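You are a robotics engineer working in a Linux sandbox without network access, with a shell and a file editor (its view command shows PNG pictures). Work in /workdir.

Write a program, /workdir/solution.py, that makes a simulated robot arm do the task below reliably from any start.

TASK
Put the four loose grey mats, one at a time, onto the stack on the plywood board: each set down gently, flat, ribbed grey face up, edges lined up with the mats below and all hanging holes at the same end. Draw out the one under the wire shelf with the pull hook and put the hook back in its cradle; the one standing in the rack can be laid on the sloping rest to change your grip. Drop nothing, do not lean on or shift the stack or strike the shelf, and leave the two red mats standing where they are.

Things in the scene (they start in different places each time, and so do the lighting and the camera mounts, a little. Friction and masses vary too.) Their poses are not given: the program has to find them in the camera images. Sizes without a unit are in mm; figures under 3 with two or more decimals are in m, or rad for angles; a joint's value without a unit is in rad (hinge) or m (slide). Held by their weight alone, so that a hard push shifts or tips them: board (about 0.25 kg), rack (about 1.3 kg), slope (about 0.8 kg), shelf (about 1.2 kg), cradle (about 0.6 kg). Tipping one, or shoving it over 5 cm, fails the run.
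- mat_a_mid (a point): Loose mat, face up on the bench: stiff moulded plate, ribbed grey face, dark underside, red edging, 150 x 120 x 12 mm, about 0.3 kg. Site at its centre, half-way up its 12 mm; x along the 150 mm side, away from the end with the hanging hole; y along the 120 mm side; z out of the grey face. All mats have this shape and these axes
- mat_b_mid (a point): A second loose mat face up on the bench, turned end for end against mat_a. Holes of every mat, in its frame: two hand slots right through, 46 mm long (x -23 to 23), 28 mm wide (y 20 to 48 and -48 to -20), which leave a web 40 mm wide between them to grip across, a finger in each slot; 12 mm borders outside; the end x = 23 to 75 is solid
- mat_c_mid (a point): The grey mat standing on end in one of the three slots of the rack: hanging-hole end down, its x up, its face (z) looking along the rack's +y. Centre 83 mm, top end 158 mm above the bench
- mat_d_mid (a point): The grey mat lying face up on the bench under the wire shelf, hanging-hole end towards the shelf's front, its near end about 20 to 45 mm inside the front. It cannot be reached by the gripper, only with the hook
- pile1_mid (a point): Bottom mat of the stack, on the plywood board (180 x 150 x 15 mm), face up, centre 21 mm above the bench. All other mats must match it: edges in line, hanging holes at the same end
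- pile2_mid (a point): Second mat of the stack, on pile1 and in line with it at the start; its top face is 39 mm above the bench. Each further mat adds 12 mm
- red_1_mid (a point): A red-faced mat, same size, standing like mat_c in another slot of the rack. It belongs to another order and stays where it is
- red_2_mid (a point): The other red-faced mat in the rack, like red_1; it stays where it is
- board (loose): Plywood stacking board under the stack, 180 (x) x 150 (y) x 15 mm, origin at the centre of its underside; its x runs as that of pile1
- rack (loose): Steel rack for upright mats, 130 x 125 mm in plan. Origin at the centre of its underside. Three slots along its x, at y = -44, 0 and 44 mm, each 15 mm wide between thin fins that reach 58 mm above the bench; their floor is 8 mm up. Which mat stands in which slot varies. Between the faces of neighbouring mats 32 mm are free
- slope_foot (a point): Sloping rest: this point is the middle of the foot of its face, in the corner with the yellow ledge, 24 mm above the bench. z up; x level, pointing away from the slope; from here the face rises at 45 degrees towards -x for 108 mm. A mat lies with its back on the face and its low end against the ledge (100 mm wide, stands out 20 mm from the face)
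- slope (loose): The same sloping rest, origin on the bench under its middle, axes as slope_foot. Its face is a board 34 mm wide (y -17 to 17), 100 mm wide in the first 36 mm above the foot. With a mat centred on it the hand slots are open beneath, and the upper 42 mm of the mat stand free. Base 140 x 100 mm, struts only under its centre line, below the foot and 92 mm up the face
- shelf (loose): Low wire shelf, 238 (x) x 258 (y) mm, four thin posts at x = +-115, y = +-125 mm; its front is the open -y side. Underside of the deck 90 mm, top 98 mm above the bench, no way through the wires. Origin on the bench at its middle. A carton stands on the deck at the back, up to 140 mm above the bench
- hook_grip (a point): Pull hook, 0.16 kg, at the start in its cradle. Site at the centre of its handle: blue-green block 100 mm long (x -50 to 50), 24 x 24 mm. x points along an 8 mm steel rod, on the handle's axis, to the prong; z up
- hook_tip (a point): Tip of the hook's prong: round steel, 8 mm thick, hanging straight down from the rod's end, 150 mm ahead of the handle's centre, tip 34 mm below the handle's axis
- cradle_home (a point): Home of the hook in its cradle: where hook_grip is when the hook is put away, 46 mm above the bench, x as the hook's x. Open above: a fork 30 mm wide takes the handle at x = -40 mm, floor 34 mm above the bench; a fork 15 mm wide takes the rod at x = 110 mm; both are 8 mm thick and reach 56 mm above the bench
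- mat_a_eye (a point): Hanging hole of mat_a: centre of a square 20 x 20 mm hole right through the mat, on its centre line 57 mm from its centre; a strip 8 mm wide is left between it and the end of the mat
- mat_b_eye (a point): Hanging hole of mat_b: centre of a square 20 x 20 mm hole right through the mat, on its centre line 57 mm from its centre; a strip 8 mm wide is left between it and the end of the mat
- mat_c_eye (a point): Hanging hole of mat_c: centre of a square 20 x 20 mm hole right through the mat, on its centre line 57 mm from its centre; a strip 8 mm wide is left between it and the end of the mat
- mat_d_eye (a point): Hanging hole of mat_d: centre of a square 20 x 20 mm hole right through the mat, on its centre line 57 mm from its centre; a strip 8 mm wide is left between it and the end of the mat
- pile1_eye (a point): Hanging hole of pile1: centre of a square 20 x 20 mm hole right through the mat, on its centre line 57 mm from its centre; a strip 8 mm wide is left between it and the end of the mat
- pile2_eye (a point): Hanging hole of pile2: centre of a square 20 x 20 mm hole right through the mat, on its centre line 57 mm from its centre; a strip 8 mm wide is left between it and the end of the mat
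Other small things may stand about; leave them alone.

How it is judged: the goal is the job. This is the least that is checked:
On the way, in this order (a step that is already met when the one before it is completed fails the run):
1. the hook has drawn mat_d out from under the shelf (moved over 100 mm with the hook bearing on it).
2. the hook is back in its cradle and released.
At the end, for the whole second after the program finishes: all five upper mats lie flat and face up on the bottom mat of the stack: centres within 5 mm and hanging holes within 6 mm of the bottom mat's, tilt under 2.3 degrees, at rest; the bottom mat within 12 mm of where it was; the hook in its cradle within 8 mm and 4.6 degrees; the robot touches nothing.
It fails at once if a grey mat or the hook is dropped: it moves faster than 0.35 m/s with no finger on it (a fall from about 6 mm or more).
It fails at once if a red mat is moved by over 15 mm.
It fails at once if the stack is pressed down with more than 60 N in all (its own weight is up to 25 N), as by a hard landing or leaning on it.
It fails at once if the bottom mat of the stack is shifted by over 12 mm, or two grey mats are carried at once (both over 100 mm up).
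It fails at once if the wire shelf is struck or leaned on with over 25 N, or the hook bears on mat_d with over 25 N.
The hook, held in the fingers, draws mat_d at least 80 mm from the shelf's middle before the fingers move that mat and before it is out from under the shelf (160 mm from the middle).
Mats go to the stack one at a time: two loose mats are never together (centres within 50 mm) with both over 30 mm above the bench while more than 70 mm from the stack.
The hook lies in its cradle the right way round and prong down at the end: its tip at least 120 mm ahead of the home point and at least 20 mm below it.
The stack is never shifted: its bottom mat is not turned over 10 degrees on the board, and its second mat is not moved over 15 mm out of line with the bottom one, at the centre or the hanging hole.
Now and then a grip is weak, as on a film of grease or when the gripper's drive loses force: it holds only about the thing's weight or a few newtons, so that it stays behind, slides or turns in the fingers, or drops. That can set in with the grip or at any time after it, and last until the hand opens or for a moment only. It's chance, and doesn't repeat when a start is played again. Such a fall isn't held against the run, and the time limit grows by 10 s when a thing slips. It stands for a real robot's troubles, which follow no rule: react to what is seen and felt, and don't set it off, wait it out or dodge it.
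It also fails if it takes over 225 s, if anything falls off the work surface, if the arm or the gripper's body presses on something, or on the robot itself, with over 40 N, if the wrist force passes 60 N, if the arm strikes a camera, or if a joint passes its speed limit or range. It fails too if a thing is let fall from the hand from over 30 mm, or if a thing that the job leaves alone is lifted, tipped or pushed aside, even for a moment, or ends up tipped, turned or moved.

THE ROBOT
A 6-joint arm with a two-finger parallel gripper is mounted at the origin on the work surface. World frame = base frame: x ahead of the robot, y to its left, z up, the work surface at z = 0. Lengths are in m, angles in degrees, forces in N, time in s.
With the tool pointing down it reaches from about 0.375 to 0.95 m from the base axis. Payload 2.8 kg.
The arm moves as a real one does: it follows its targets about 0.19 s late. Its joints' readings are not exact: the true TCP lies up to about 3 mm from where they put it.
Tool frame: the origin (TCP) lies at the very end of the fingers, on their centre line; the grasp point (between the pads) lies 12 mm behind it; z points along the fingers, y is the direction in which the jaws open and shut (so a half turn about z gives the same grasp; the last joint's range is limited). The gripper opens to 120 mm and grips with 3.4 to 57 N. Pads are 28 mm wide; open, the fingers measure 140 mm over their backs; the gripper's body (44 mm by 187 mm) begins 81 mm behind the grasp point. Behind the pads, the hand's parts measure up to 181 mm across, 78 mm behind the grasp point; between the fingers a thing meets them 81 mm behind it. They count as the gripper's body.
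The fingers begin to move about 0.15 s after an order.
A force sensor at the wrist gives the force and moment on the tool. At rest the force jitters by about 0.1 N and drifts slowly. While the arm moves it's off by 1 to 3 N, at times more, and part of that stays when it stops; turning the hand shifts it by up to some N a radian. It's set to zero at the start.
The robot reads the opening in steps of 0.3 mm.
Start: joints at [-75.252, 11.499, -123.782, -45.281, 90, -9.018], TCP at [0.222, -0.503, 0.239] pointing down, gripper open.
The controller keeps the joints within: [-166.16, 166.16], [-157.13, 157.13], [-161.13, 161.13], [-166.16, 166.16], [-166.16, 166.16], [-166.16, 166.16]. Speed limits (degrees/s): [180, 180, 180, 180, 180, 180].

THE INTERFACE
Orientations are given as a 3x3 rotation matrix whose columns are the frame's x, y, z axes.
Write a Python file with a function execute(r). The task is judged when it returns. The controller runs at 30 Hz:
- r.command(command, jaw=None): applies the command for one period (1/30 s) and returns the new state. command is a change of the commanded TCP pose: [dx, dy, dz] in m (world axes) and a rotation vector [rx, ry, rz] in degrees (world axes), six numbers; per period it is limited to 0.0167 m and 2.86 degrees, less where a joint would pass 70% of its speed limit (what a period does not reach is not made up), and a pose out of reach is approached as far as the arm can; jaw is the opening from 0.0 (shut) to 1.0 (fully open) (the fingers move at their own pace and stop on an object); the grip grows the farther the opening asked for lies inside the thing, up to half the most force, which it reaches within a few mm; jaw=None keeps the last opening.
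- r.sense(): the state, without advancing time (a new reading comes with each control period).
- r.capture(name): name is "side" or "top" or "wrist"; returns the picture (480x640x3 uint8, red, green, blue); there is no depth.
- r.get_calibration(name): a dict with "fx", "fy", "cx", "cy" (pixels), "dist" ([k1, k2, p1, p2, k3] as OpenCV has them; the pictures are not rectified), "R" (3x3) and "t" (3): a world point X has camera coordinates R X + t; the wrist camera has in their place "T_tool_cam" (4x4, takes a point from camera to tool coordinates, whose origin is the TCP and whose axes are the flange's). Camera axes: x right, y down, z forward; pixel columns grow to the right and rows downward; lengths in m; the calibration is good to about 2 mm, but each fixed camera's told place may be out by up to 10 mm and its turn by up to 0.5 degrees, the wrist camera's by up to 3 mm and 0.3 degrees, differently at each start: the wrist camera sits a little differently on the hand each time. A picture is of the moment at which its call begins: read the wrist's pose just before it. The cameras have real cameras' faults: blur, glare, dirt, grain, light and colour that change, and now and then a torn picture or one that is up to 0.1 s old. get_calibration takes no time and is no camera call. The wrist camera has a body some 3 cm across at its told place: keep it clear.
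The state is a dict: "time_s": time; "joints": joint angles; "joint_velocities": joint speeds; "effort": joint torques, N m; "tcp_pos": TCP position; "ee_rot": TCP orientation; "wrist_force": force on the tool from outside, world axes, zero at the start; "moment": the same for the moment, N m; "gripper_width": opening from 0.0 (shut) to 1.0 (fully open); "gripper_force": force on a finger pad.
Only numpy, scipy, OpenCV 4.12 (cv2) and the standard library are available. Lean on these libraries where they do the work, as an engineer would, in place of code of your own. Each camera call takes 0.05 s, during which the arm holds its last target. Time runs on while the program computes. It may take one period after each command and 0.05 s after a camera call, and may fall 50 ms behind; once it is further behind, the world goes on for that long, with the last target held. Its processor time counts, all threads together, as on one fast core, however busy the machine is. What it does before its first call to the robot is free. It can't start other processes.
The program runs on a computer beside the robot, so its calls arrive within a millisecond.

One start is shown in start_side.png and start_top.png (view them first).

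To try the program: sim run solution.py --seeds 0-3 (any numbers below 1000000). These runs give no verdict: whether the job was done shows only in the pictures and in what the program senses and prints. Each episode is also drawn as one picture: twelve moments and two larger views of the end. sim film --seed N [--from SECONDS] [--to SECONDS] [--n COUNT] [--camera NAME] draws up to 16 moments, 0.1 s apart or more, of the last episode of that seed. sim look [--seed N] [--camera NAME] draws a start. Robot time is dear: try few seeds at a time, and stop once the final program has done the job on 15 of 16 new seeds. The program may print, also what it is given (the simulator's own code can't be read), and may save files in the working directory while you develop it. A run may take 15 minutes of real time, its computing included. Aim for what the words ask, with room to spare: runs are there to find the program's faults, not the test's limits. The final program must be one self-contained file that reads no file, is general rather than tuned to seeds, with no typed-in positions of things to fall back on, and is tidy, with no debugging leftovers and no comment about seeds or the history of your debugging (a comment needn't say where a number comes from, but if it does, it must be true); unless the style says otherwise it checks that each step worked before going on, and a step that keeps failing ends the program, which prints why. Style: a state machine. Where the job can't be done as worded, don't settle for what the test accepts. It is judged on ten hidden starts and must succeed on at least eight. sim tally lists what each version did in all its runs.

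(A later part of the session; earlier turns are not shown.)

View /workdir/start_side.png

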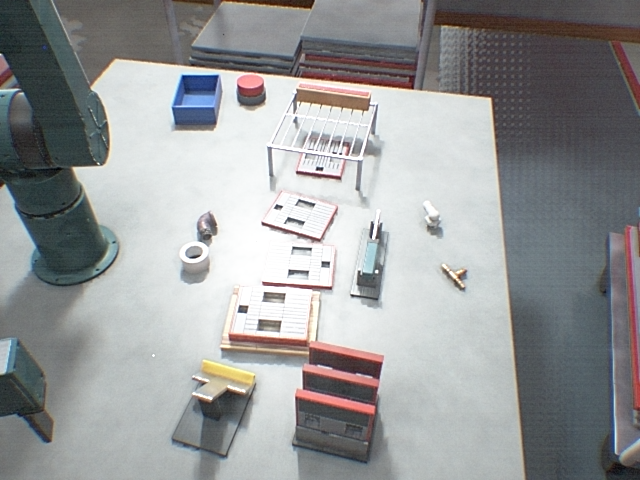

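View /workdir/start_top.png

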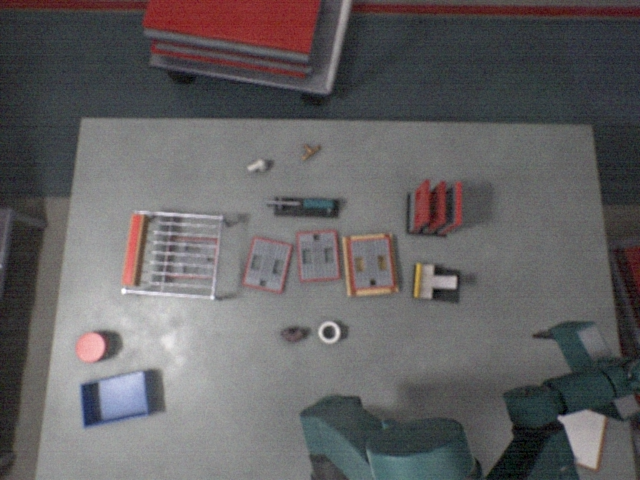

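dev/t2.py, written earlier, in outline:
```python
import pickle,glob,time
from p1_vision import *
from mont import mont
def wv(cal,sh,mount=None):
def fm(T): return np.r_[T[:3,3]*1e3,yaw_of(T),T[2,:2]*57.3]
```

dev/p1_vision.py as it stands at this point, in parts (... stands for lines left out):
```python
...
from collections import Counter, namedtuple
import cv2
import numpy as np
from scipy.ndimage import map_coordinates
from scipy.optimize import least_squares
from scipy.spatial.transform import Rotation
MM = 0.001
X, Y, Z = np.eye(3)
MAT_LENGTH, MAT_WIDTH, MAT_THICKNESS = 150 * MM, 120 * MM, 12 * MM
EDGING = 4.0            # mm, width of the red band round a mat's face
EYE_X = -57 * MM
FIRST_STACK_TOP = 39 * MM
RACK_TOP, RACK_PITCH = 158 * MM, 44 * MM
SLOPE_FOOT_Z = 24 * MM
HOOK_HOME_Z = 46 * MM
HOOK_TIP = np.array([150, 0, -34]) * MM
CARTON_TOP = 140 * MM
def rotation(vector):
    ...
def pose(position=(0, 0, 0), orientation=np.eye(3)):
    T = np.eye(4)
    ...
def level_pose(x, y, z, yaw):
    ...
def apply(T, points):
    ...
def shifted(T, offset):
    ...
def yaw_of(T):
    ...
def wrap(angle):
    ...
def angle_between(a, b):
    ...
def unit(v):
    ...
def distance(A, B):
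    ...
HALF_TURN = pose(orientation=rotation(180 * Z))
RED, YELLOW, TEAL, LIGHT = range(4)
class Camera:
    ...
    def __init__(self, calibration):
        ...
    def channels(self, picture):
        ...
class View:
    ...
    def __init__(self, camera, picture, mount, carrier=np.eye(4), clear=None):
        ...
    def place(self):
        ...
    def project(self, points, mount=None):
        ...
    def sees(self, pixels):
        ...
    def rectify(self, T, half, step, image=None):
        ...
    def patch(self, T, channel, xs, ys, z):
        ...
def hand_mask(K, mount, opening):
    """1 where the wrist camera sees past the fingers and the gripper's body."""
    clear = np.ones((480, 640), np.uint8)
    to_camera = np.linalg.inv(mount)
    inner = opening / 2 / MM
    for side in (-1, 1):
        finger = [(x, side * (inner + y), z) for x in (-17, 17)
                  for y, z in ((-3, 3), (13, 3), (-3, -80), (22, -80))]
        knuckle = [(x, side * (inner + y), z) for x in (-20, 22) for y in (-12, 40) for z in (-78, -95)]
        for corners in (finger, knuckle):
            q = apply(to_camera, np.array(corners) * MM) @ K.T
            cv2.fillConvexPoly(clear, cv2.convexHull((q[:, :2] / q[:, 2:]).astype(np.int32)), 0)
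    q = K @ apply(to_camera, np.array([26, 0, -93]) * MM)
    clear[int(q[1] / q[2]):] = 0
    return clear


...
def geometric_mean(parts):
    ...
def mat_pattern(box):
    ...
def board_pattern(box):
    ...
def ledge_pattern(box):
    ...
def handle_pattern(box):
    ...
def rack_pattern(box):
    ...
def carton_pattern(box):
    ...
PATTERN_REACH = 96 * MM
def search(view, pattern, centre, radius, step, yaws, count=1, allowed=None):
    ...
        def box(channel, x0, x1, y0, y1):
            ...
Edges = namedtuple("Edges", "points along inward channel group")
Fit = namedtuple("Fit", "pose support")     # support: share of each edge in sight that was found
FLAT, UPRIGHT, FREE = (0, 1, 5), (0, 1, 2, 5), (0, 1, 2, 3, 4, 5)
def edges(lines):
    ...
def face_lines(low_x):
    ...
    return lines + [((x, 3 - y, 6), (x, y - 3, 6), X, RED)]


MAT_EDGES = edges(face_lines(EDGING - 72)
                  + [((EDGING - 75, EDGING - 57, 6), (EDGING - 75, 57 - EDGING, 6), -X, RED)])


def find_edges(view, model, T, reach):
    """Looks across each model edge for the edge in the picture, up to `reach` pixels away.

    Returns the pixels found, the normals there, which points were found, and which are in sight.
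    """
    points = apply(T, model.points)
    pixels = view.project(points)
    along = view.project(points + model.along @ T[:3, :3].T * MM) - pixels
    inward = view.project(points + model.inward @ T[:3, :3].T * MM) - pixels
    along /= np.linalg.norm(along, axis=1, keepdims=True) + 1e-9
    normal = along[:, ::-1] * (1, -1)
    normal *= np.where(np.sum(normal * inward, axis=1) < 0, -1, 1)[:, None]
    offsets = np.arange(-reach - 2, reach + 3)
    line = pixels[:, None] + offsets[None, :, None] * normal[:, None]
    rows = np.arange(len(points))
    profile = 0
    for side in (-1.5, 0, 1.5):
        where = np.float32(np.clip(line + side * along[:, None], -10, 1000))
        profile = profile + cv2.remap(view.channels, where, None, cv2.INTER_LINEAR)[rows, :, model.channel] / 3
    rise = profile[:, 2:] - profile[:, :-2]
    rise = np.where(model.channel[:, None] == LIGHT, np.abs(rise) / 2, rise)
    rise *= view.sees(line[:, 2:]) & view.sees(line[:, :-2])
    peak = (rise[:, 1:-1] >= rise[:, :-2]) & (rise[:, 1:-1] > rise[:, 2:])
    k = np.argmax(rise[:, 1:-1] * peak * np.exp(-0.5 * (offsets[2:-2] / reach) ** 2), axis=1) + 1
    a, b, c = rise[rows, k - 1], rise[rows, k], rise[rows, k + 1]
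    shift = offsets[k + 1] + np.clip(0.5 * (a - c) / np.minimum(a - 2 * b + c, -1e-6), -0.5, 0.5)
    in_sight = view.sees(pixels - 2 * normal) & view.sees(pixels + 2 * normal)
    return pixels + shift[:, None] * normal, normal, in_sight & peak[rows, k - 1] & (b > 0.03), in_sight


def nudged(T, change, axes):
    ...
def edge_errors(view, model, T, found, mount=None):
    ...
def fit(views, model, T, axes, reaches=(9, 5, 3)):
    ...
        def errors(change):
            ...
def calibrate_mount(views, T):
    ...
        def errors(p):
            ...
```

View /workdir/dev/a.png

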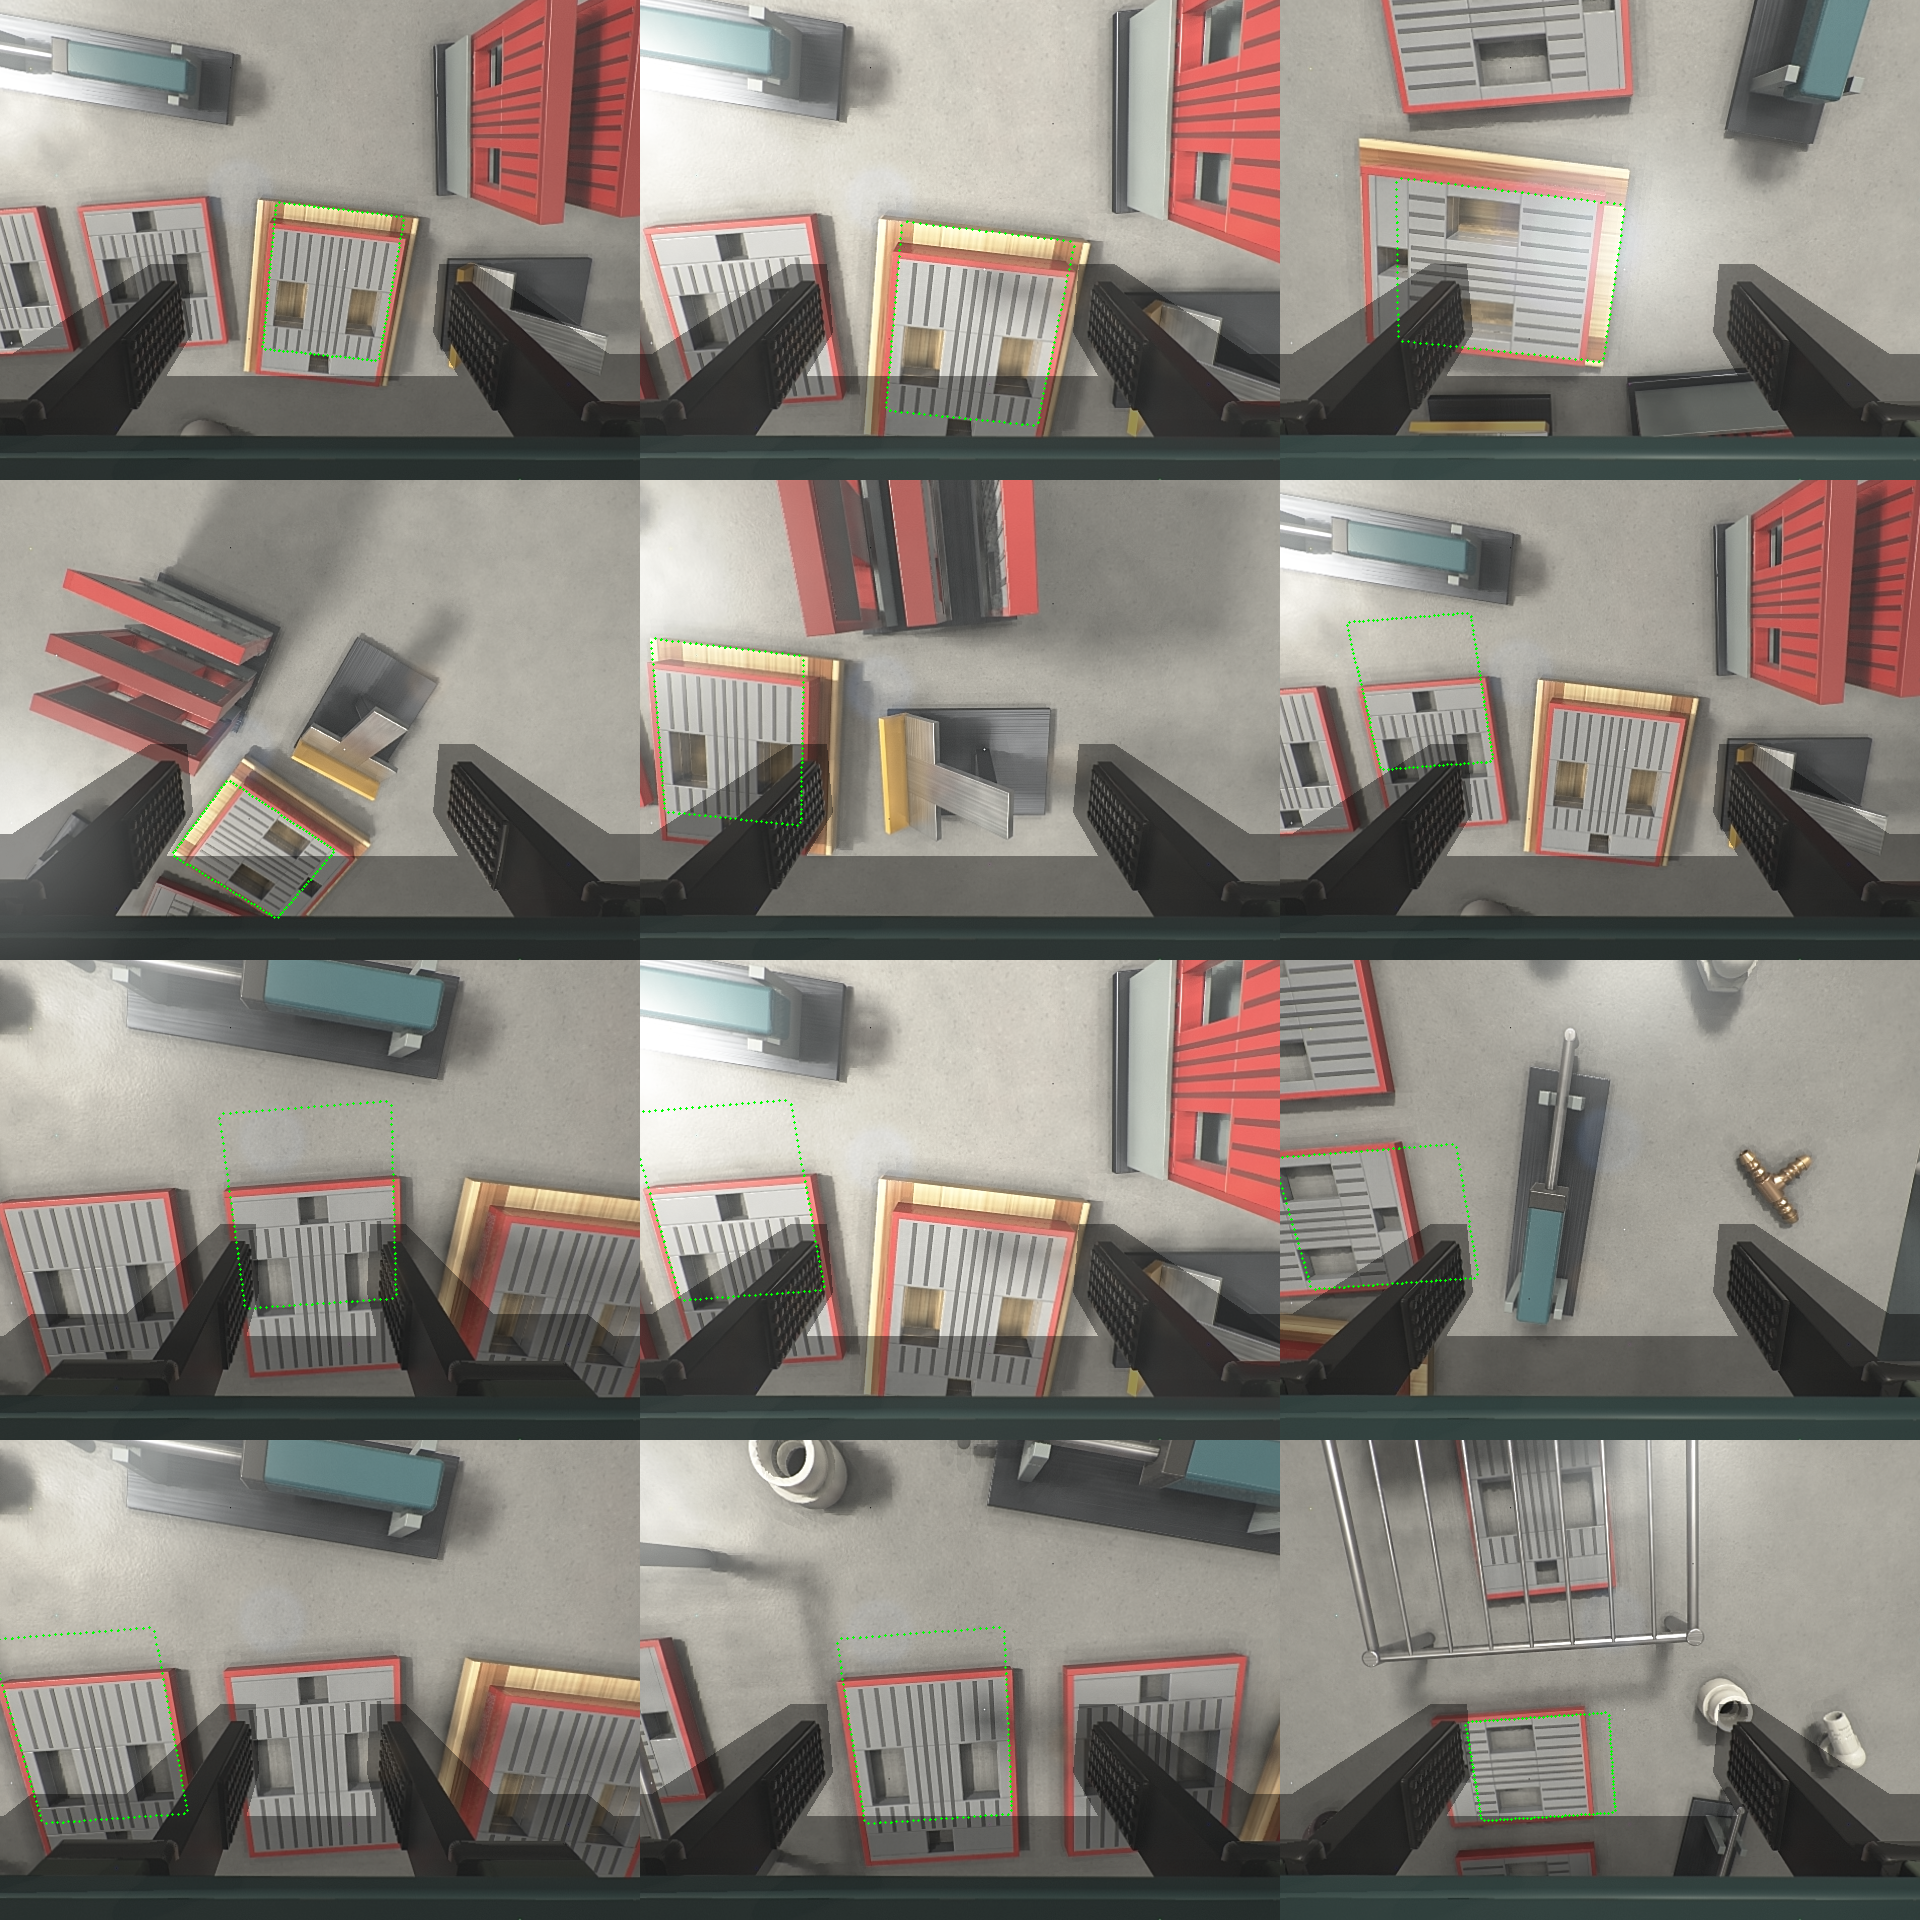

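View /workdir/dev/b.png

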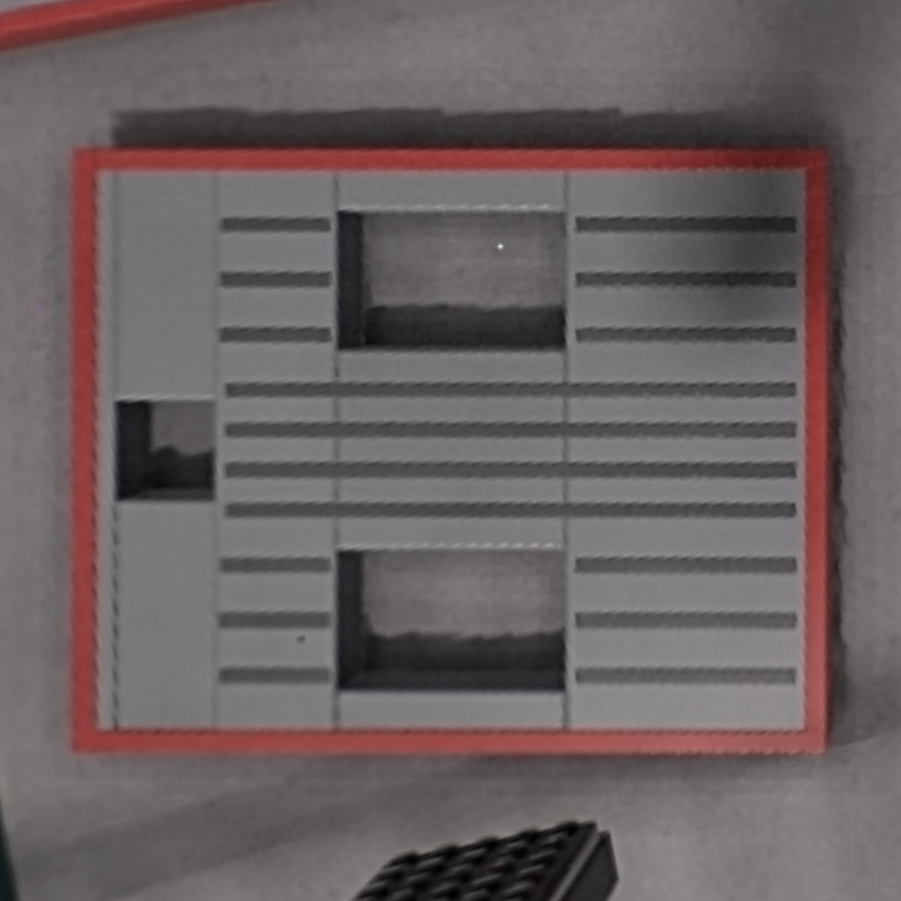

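```bash
cd /workdir/dev; python3 - <<'E'
s=open('p1_vision.py').read()
s=s.replace('''for x in (-17, 17)
                  for y, z in ((-3, 3), (13, 3), (-3, -80), (22, -80))]''','''for x in (-16, 15)
                  for y, z in ((-2, 1), (10, 1), (-2, -80), (16, -80))]''').replace("for x in (-20, 22) for y in (-12, 40) for z in (-78, -95)","for x in (-20, 19) for y in (-4, 40) for z in (-82, -95)").replace("np.array([26, 0, -93])","np.array([21, 0, -93])")
s=s.replace('''

def find_edges(''','''
RACKED_MAT_EDGES = edges(face_lines(25) + [((75, s * 60, -5), (75, s * 60, 5), -s * Y, RED) for s in (-1, 1)])

SLOPE_UP, SLOPE_OUT = unit(Z - X), unit(Z + X)


def on_slope(up, y, out):
    return up * SLOPE_UP + y * Y + out * SLOPE_OUT


SLOPE_EDGES = edges(
    [(on_slope(-6, -47, 20), on_slope(-6, 47, 20), -X, YELLOW)]
    + [(on_slope(0, s * 50, 4), on_slope(0, s * 50, 20), -s * Y, YELLOW) for s in (-1, 1)]
    + [(on_slope(42, s * 17, 0), on_slope(104, s * 17, 0), Y, LIGHT) for s in (-1, 1)]
    + [(on_slope(8, s * 50, 0), on_slope(33, s * 50, 0), Y, LIGHT) for s in (-1, 1)])

HOOK_EDGES = edges(
    [((-46, s * 12, 11), (35, s * 12, 11), -s * Y, TEAL) for s in (-1, 1)]
    + [((38, -9, 12), (38, 9, 12), -X, TEAL), ((-50, -9, 11), (-50, 9, 11), X, TEAL)]
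    + [((60, s * 4, 0), (145, s * 4, 0), Y, LIGHT) for s in (-1, 1)]
    + [((154, -1.5, 3), (154, 1.5, 3), X, LIGHT)])


def find_edges(''')
open('p1_vision.py','w').write(s)
E
cat > t3.py <<'E'
from t2 import *
I=[];J=[]
for k in range(3):
  cal,l,S=pickle.load(open('sv%d.pkl'%k,'rb'));D={x[1]:x for x in S}
  V=[wv(cal,D[t]) for t in ['stack0','stack1','stack2']]
  T=search(V[0],mat_pattern,(.47,-.1,.039),.05,.002,range(-30,30,3))[0]@pose((0,0,-.006))
  m,T=calibrate_mount(V,fit(V[:1],MAT_EDGES,T,FLAT).pose);print((m-V[0].mount)[:3,3]*1e3)
  v=wv(cal,D['slope'],m)
  T=search(v,ledge_pattern,(.43,-.24,.035),.05,.002,range(60,120,3))[0]
  for H in (np.eye(4),HALF_TURN):
    F=fit([v],SLOPE_EDGES,T@H@pose((-.009,0,-.011)),FLAT);print('slope',fm(F.pose),F.support)
    if H[0,0]>0: I.append(draw(v,SLOPE_EDGES,F.pose)); J.append(v.rectify(F.pose@pose((0,0,0),rotation(45*Y))@pose((-.04,0,0)),400,.0002,v.im))
  v=wv(cal,D['hook1'],m)
  T=search(v,handle_pattern,(.66,.05,.058),.05,.002,range(60,120,3))[0]
  for H in (np.eye(4),HALF_TURN):
    F=fit([v],HOOK_EDGES,T@H@pose((.006,0,-.012)),FLAT);print('hook',fm(F.pose),F.support)
    if H[0,0]>0: I.append(draw(v,HOOK_EDGES,F.pose));J.append(v.rectify(F.pose@pose((.05,0,.012)),400,.0003,v.im));print(fm(fit([wv(cal,D['hook0'],m)],HOOK_EDGES,F.pose,FLAT).pose))
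  v=wv(cal,D['rack0'],m);v2=wv(cal,D['rack2'],m)
  T=search(v,rack_pattern,(.63,-.26,.158),.05,.002,range(-20,20,2))[0];print('rack',fm(T))
  im=None
  for y in (-.044,0,.044):
    M=T@pose((0,y,-.075),np.array([Z,X,Y]).T)
    print(np.nanmedian(v2.patch(M,RED,range(52,68,2),range(-45,46,3),6)),np.nanmedian(v2.patch(M,LIGHT,range(52,68,2),range(-45,46,3),6)))
    F=fit([v,v2],RACKED_MAT_EDGES,M,(1,2,3));print(F.pose[:3,3]*1e3,F.support)
    im=draw(v2,RACKED_MAT_EDGES,F.pose,im)
  I.append(im)
mont(I,'a.png');mont(J,'b.png',2)
E
python3 t3.py
```

View /workdir/dev/a.png

View /workdir/dev/b.png

```text
[ 4.66 -0.3  -0.01]
slope [ 441.51 -251.8    24.     90.39    0.      0.  ] [1.   0.33 1.   1.   0.73 0.   0.33]
slope [ 444.75 -234.85   24.    -89.91    0.      0.  ] [1.   0.   0.33  nan 0.   0.   0.  ]
hook [660.76  40.84  46.    81.04   0.     0.  ] [1.   1.   1.   0.5  0.9  0.62 1.  ]
[661.61  40.55  46.    80.59   0.     0.  ]
hook [658.73  28.7   46.   -99.19   0.     0.  ] [0.8 1.  0.  1.  0.  0.  nan]
rack [ 627.49 -274.34  158.      6.      0.      0.  ]
0.009685047 0.56555223
[ 629.07 -318.65   83.  ] [0.5  1.   1.   1.   0.67]
0.4631139 0.57632893
[ 623.46 -268.43   83.  ] [0.3 0.4 0.1 1.  0. ]
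0.43947834 0.78363
[ 620.41 -225.13   83.  ] [0.1  0.25 0.19 0.58 0.67]
[ 1.56  0.02 -2.05]
slope [ 433.16 -271.5    24.     90.32    0.      0.  ] [1.   1.   1.   0.8  0.87 0.   1.  ]
slope [ 433.75 -253.64   24.    -89.54    0.      0.  ] [0.96 0.17 0.17 0.   0.   0.   0.  ]
hook [654.46  16.74  46.    98.99   0.     0.  ] [1.   1.   1.   1.   0.38 1.   0.  ]
[655.56  16.27  46.    99.76   0.     0.  ]
hook [656.33   4.69  46.   -80.98   0.     0.  ] [0.95 1.   0.   1.    nan  nan  nan]
rack [ 638.06 -261.72  158.      2.      0.      0.  ]
0.03900384 0.42108488
[ 634.76 -306.76   83.  ] [0.45 1.   0.98 1.   0.08]
0.50209963 0.32969412
[ 633.67 -264.04   83.  ] [0.   0.   0.5  0.33 1.  ]
0.27519387 0.48196918
[ 631.28 -219.03   83.  ] [0.   0.05 0.5  1.   1.  ]
[ 0.25 -0.49 -0.72]
slope [ 425.29 -274.15   24.     94.53    0.      0.  ] [1. 1. 1. 1. 1. 0. 0.]
slope [ 424.6  -256.81   24.    -85.6     0.      0.  ] [0.96 0.17 0.33 0.   0.   0.   0.  ]
hook [667.56  39.62  46.    78.2    0.     0.  ] [0.8  0.9  1.   0.33 0.05 0.71 0.  ]
[668.43  38.96  46.    78.75   0.     0.  ]
hook [ 665.08   27.59   46.   -100.8     0.      0.  ] [1.   0.95 0.   1.   0.   0.    nan]
rack [ 622.67 -266.8   158.      6.      0.      0.  ]
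0.7204323 0.47079247
[ 627.17 -311.9    83.  ] [0.4  0.5  0.13 0.42 0.75]
0.62320864 0.62020266
[ 621.28 -260.74   83.  ] [0.25 0.35 0.08 1.   0.25]
0.0016271878 0.9060333
[ 618.67 -222.89   83.  ] [0.45 0.5  0.5  0.67 1.  ]
```

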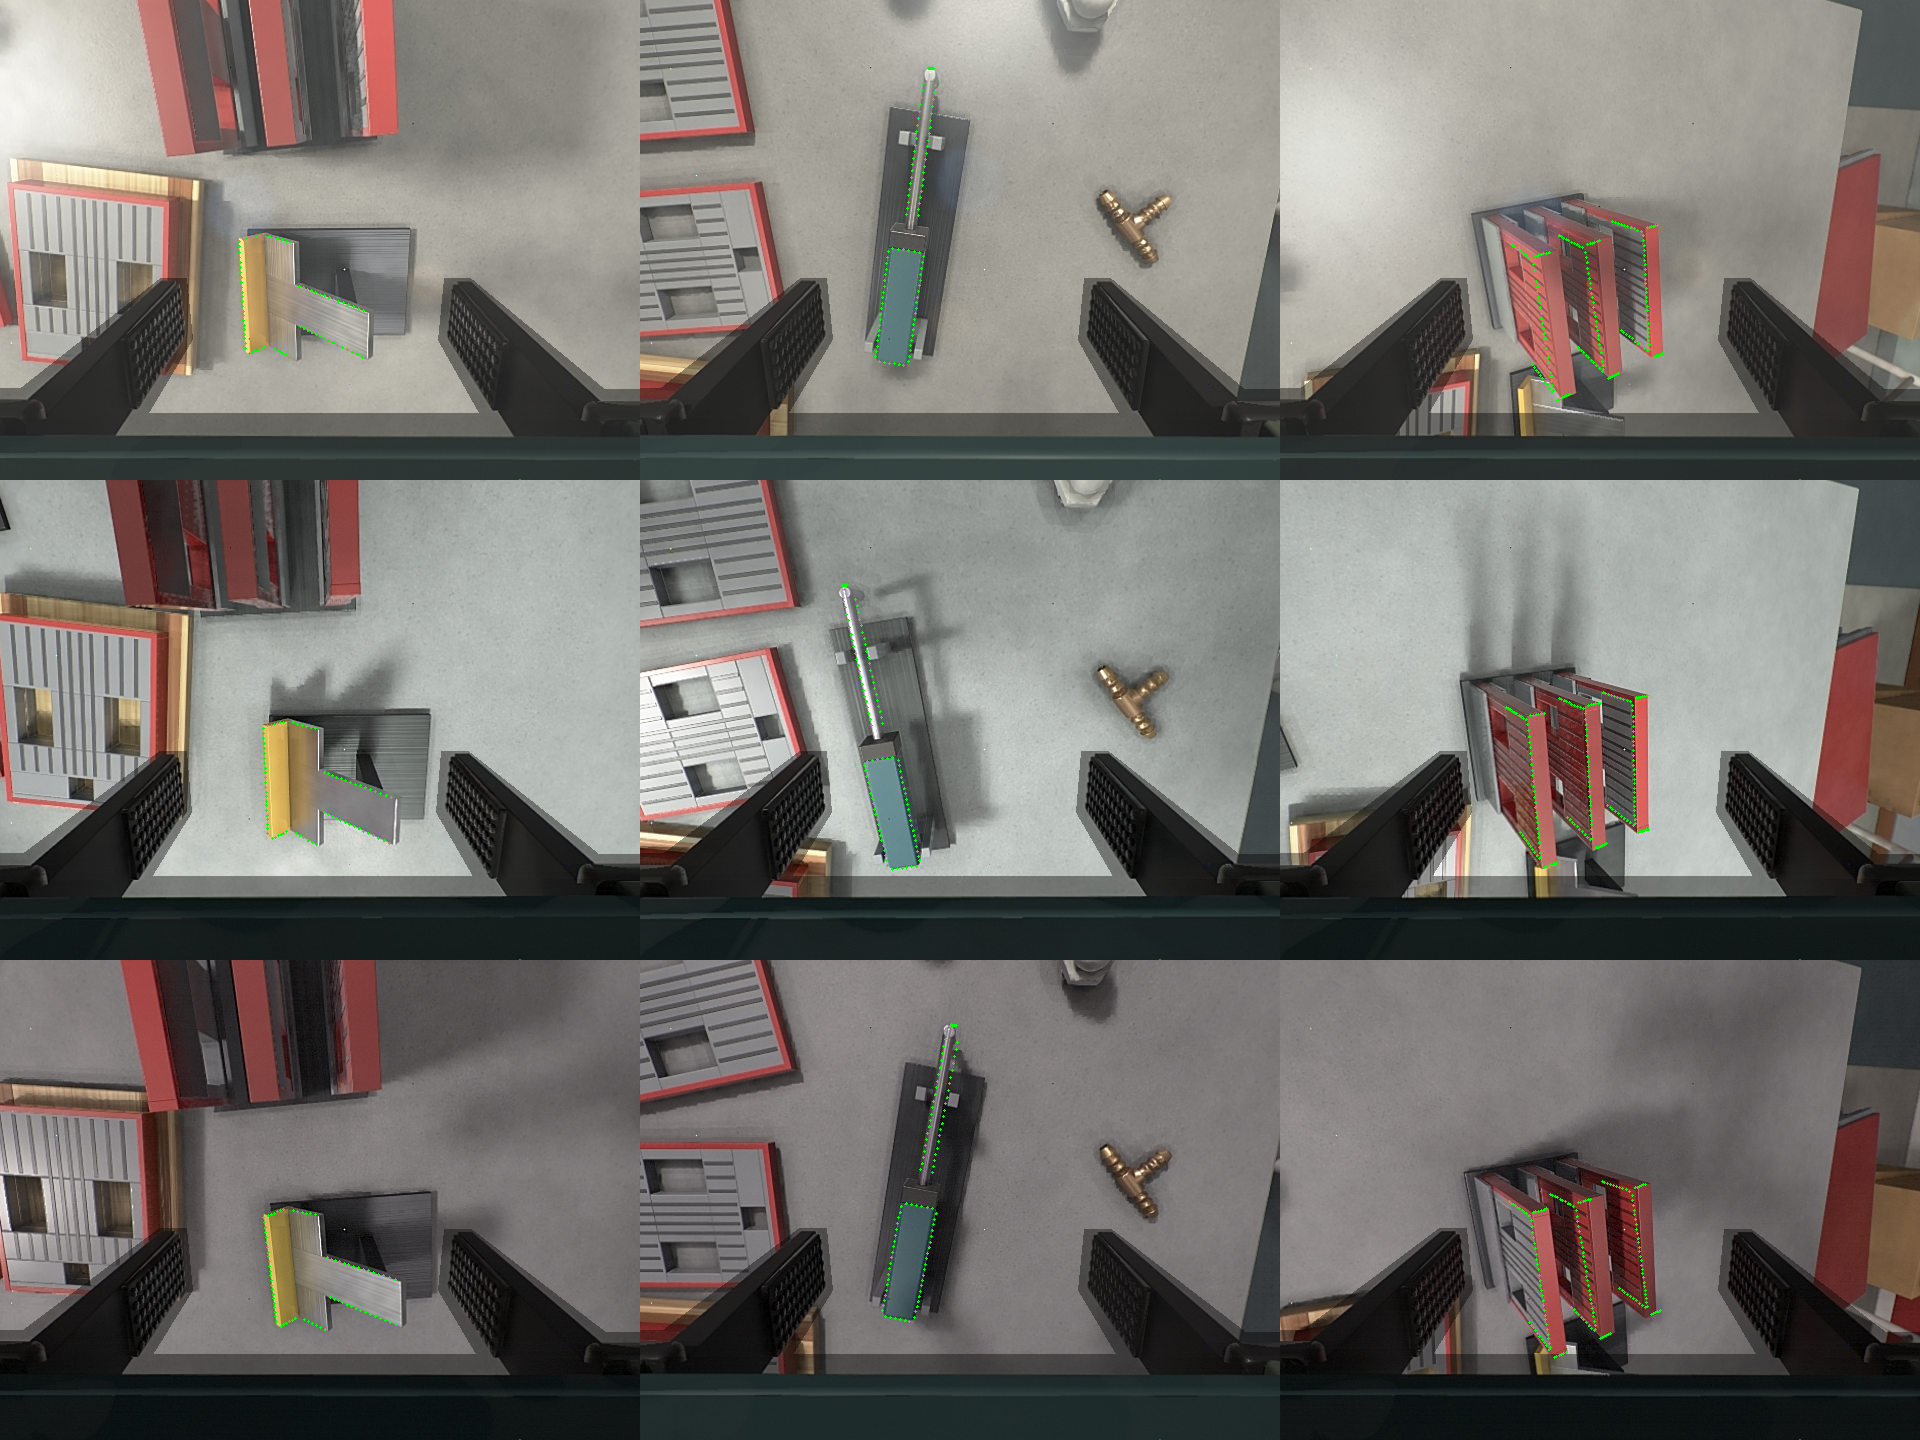

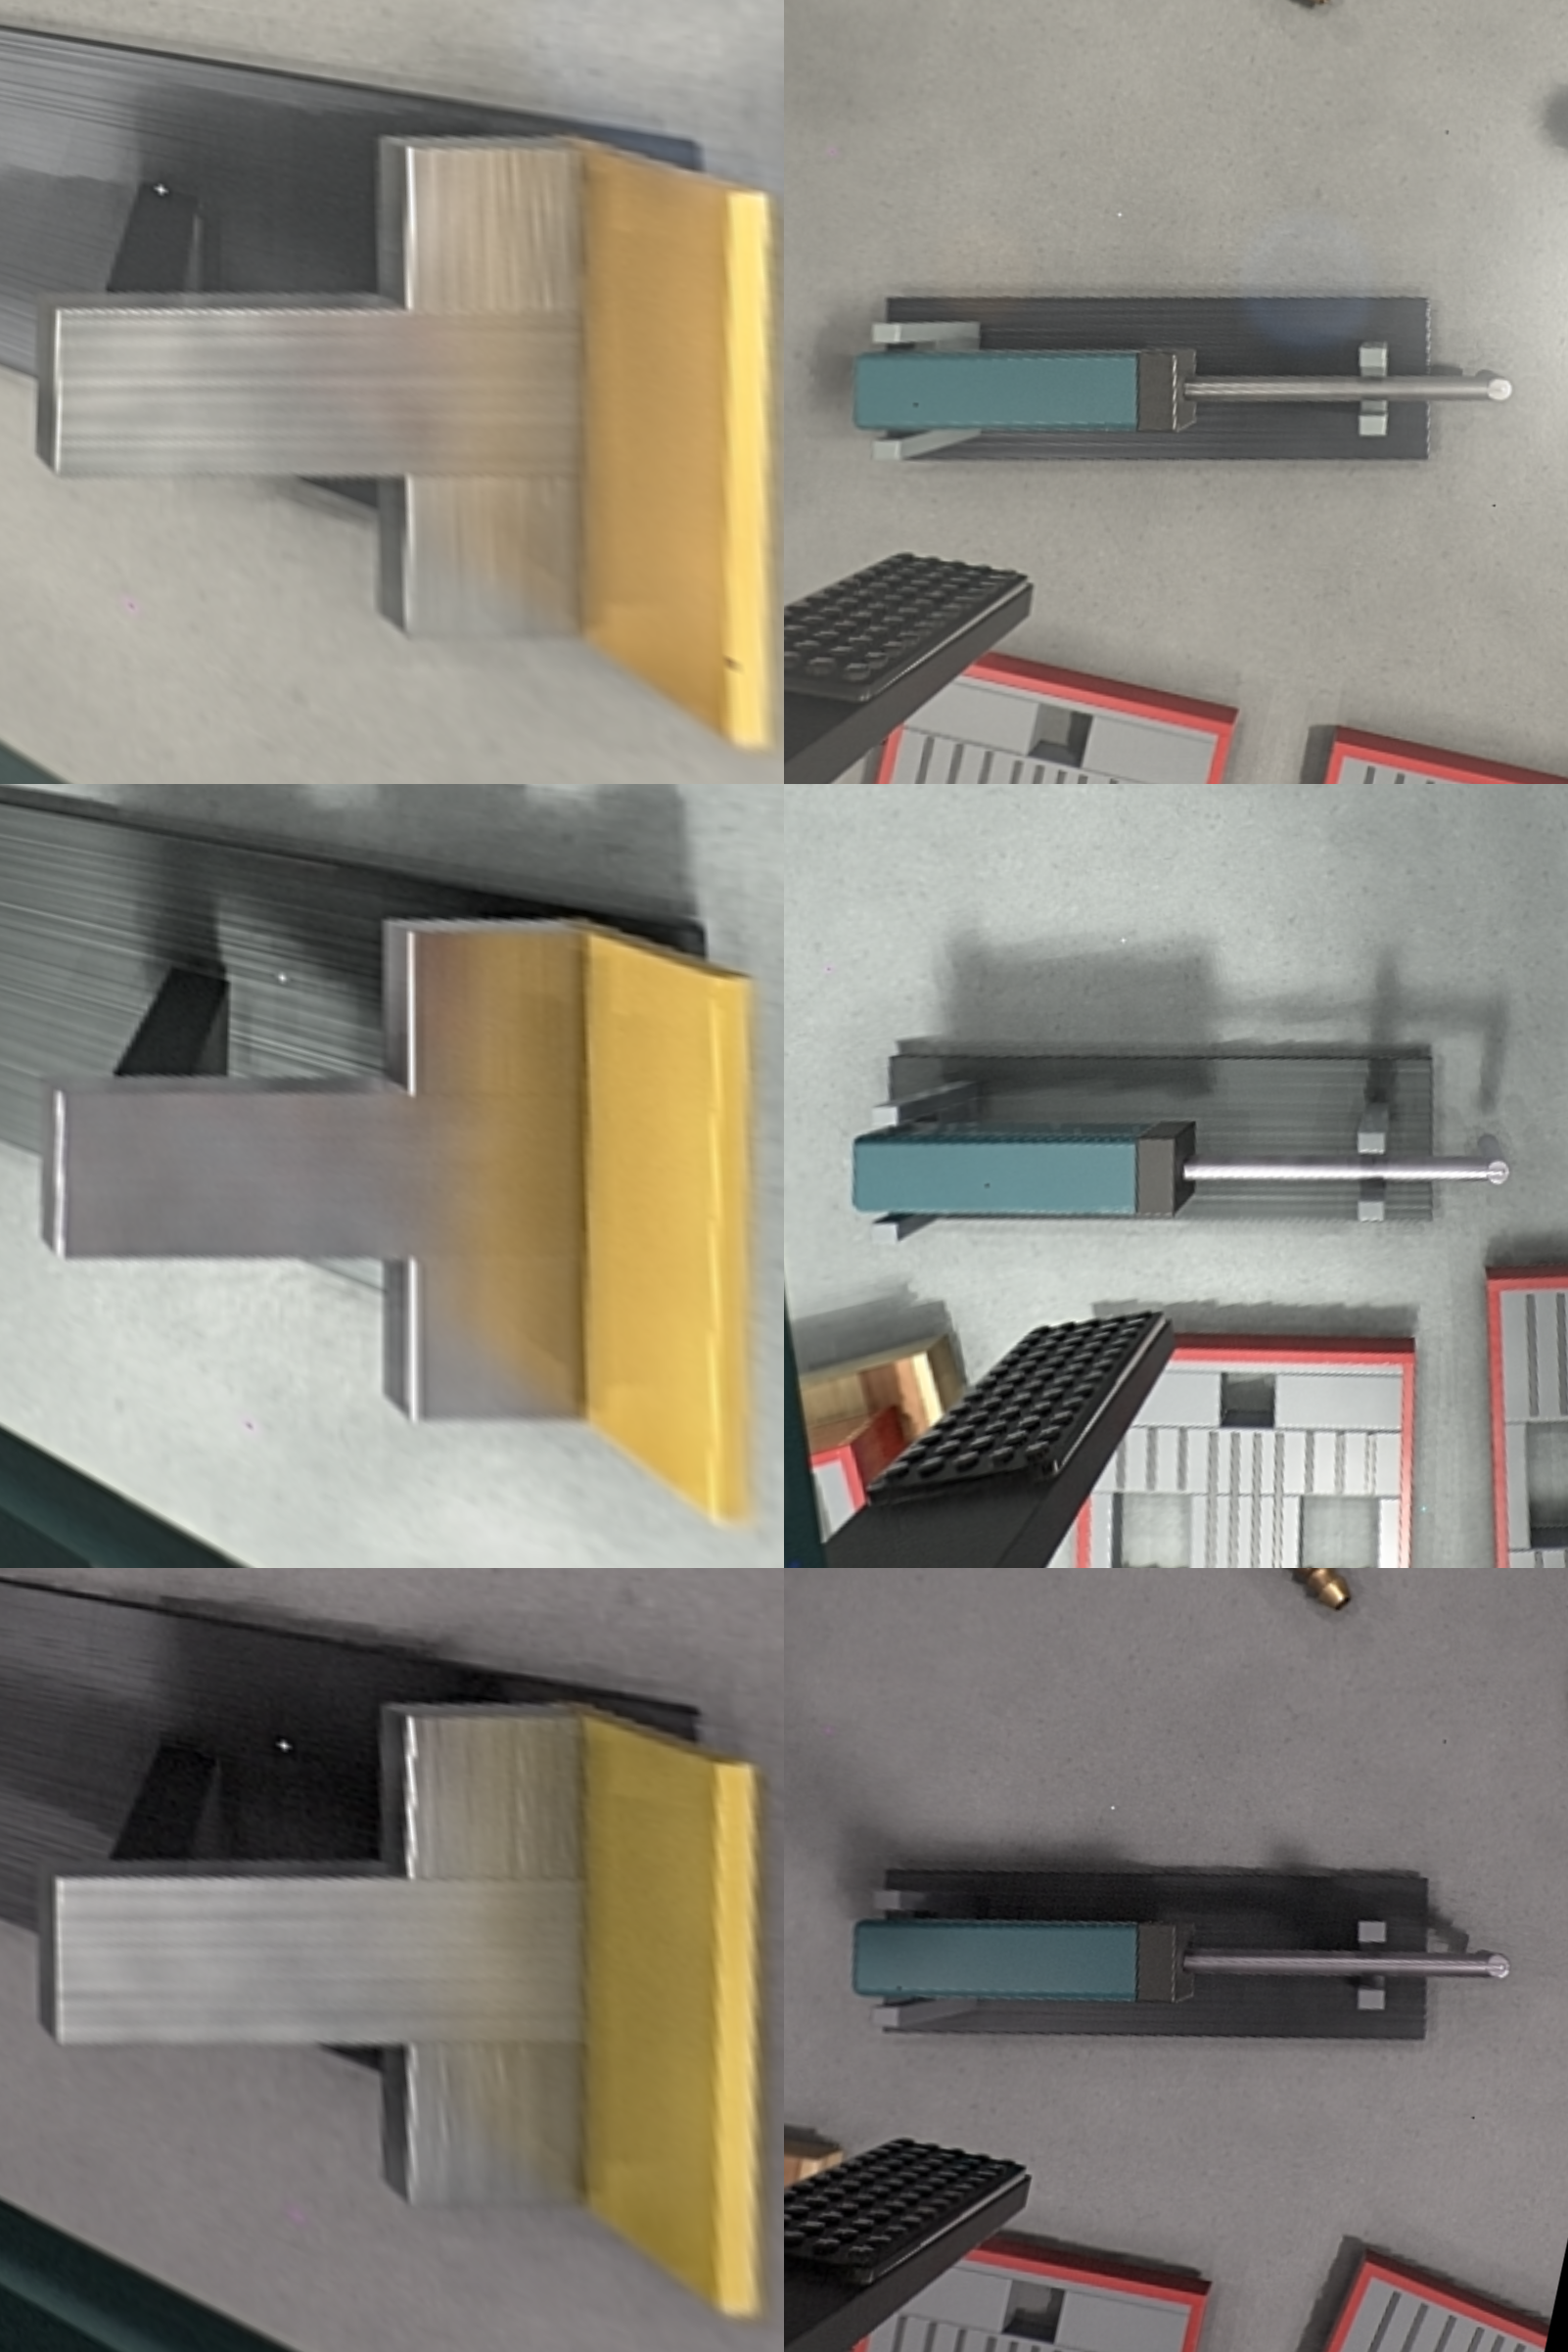

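```bash
cd /workdir/dev; cat > kin.py <<'E'
import pickle,numpy as np
from scipy.optimize import least_squares
c,l,s=pickle.load(open('sv0.pkl','rb'))
S=[x[0] for x in l[::5]]
def j(p,R,d,L):
    w=p-L*R[:,2];j1=np.arctan2(w[1],w[0])-np.arcsin(d/np.hypot(*w[:2]))
    a=np.array([-np.sin(j1),np.cos(j1),0]);
    return np.degrees([j1,np.arctan2(a@R[:,0]*-1,-a@R[:,1])])
f=lambda q:np.concatenate([j(s['tcp_pos'],s['ee_rot'],*q)-s['joints'][[0,5]] for s in S])
r=least_squares(f,[.08,.3]);print(r.x,np.abs(r.fun).reshape(-1,2).max(0),r.fun[:6])
print([round(x[0]['gripper_width'],2) for x in l if x[2]==0.48][:30])
E
python3 kin.py
```

```text
[0.08623 0.24006] [3.01980663e-14 3.90798505e-14] [ 0.00000000e+00 -7.10542736e-15  0.00000000e+00 -8.88178420e-15
  0.00000000e+00 -7.10542736e-15]
[1.0, 1.0, 1.0, 1.0, 0.99, 0.95, 0.89, 0.82, 0.74, 0.66, 0.59, 0.53, 0.51, 0.49, 0.49, 0.48, 0.48, 0.48, 0.48, 0.48, 0.48, 0.48, 0.48, 0.48, 0.48, 0.48, 0.48, 0.48, 0.48, 0.48]
```

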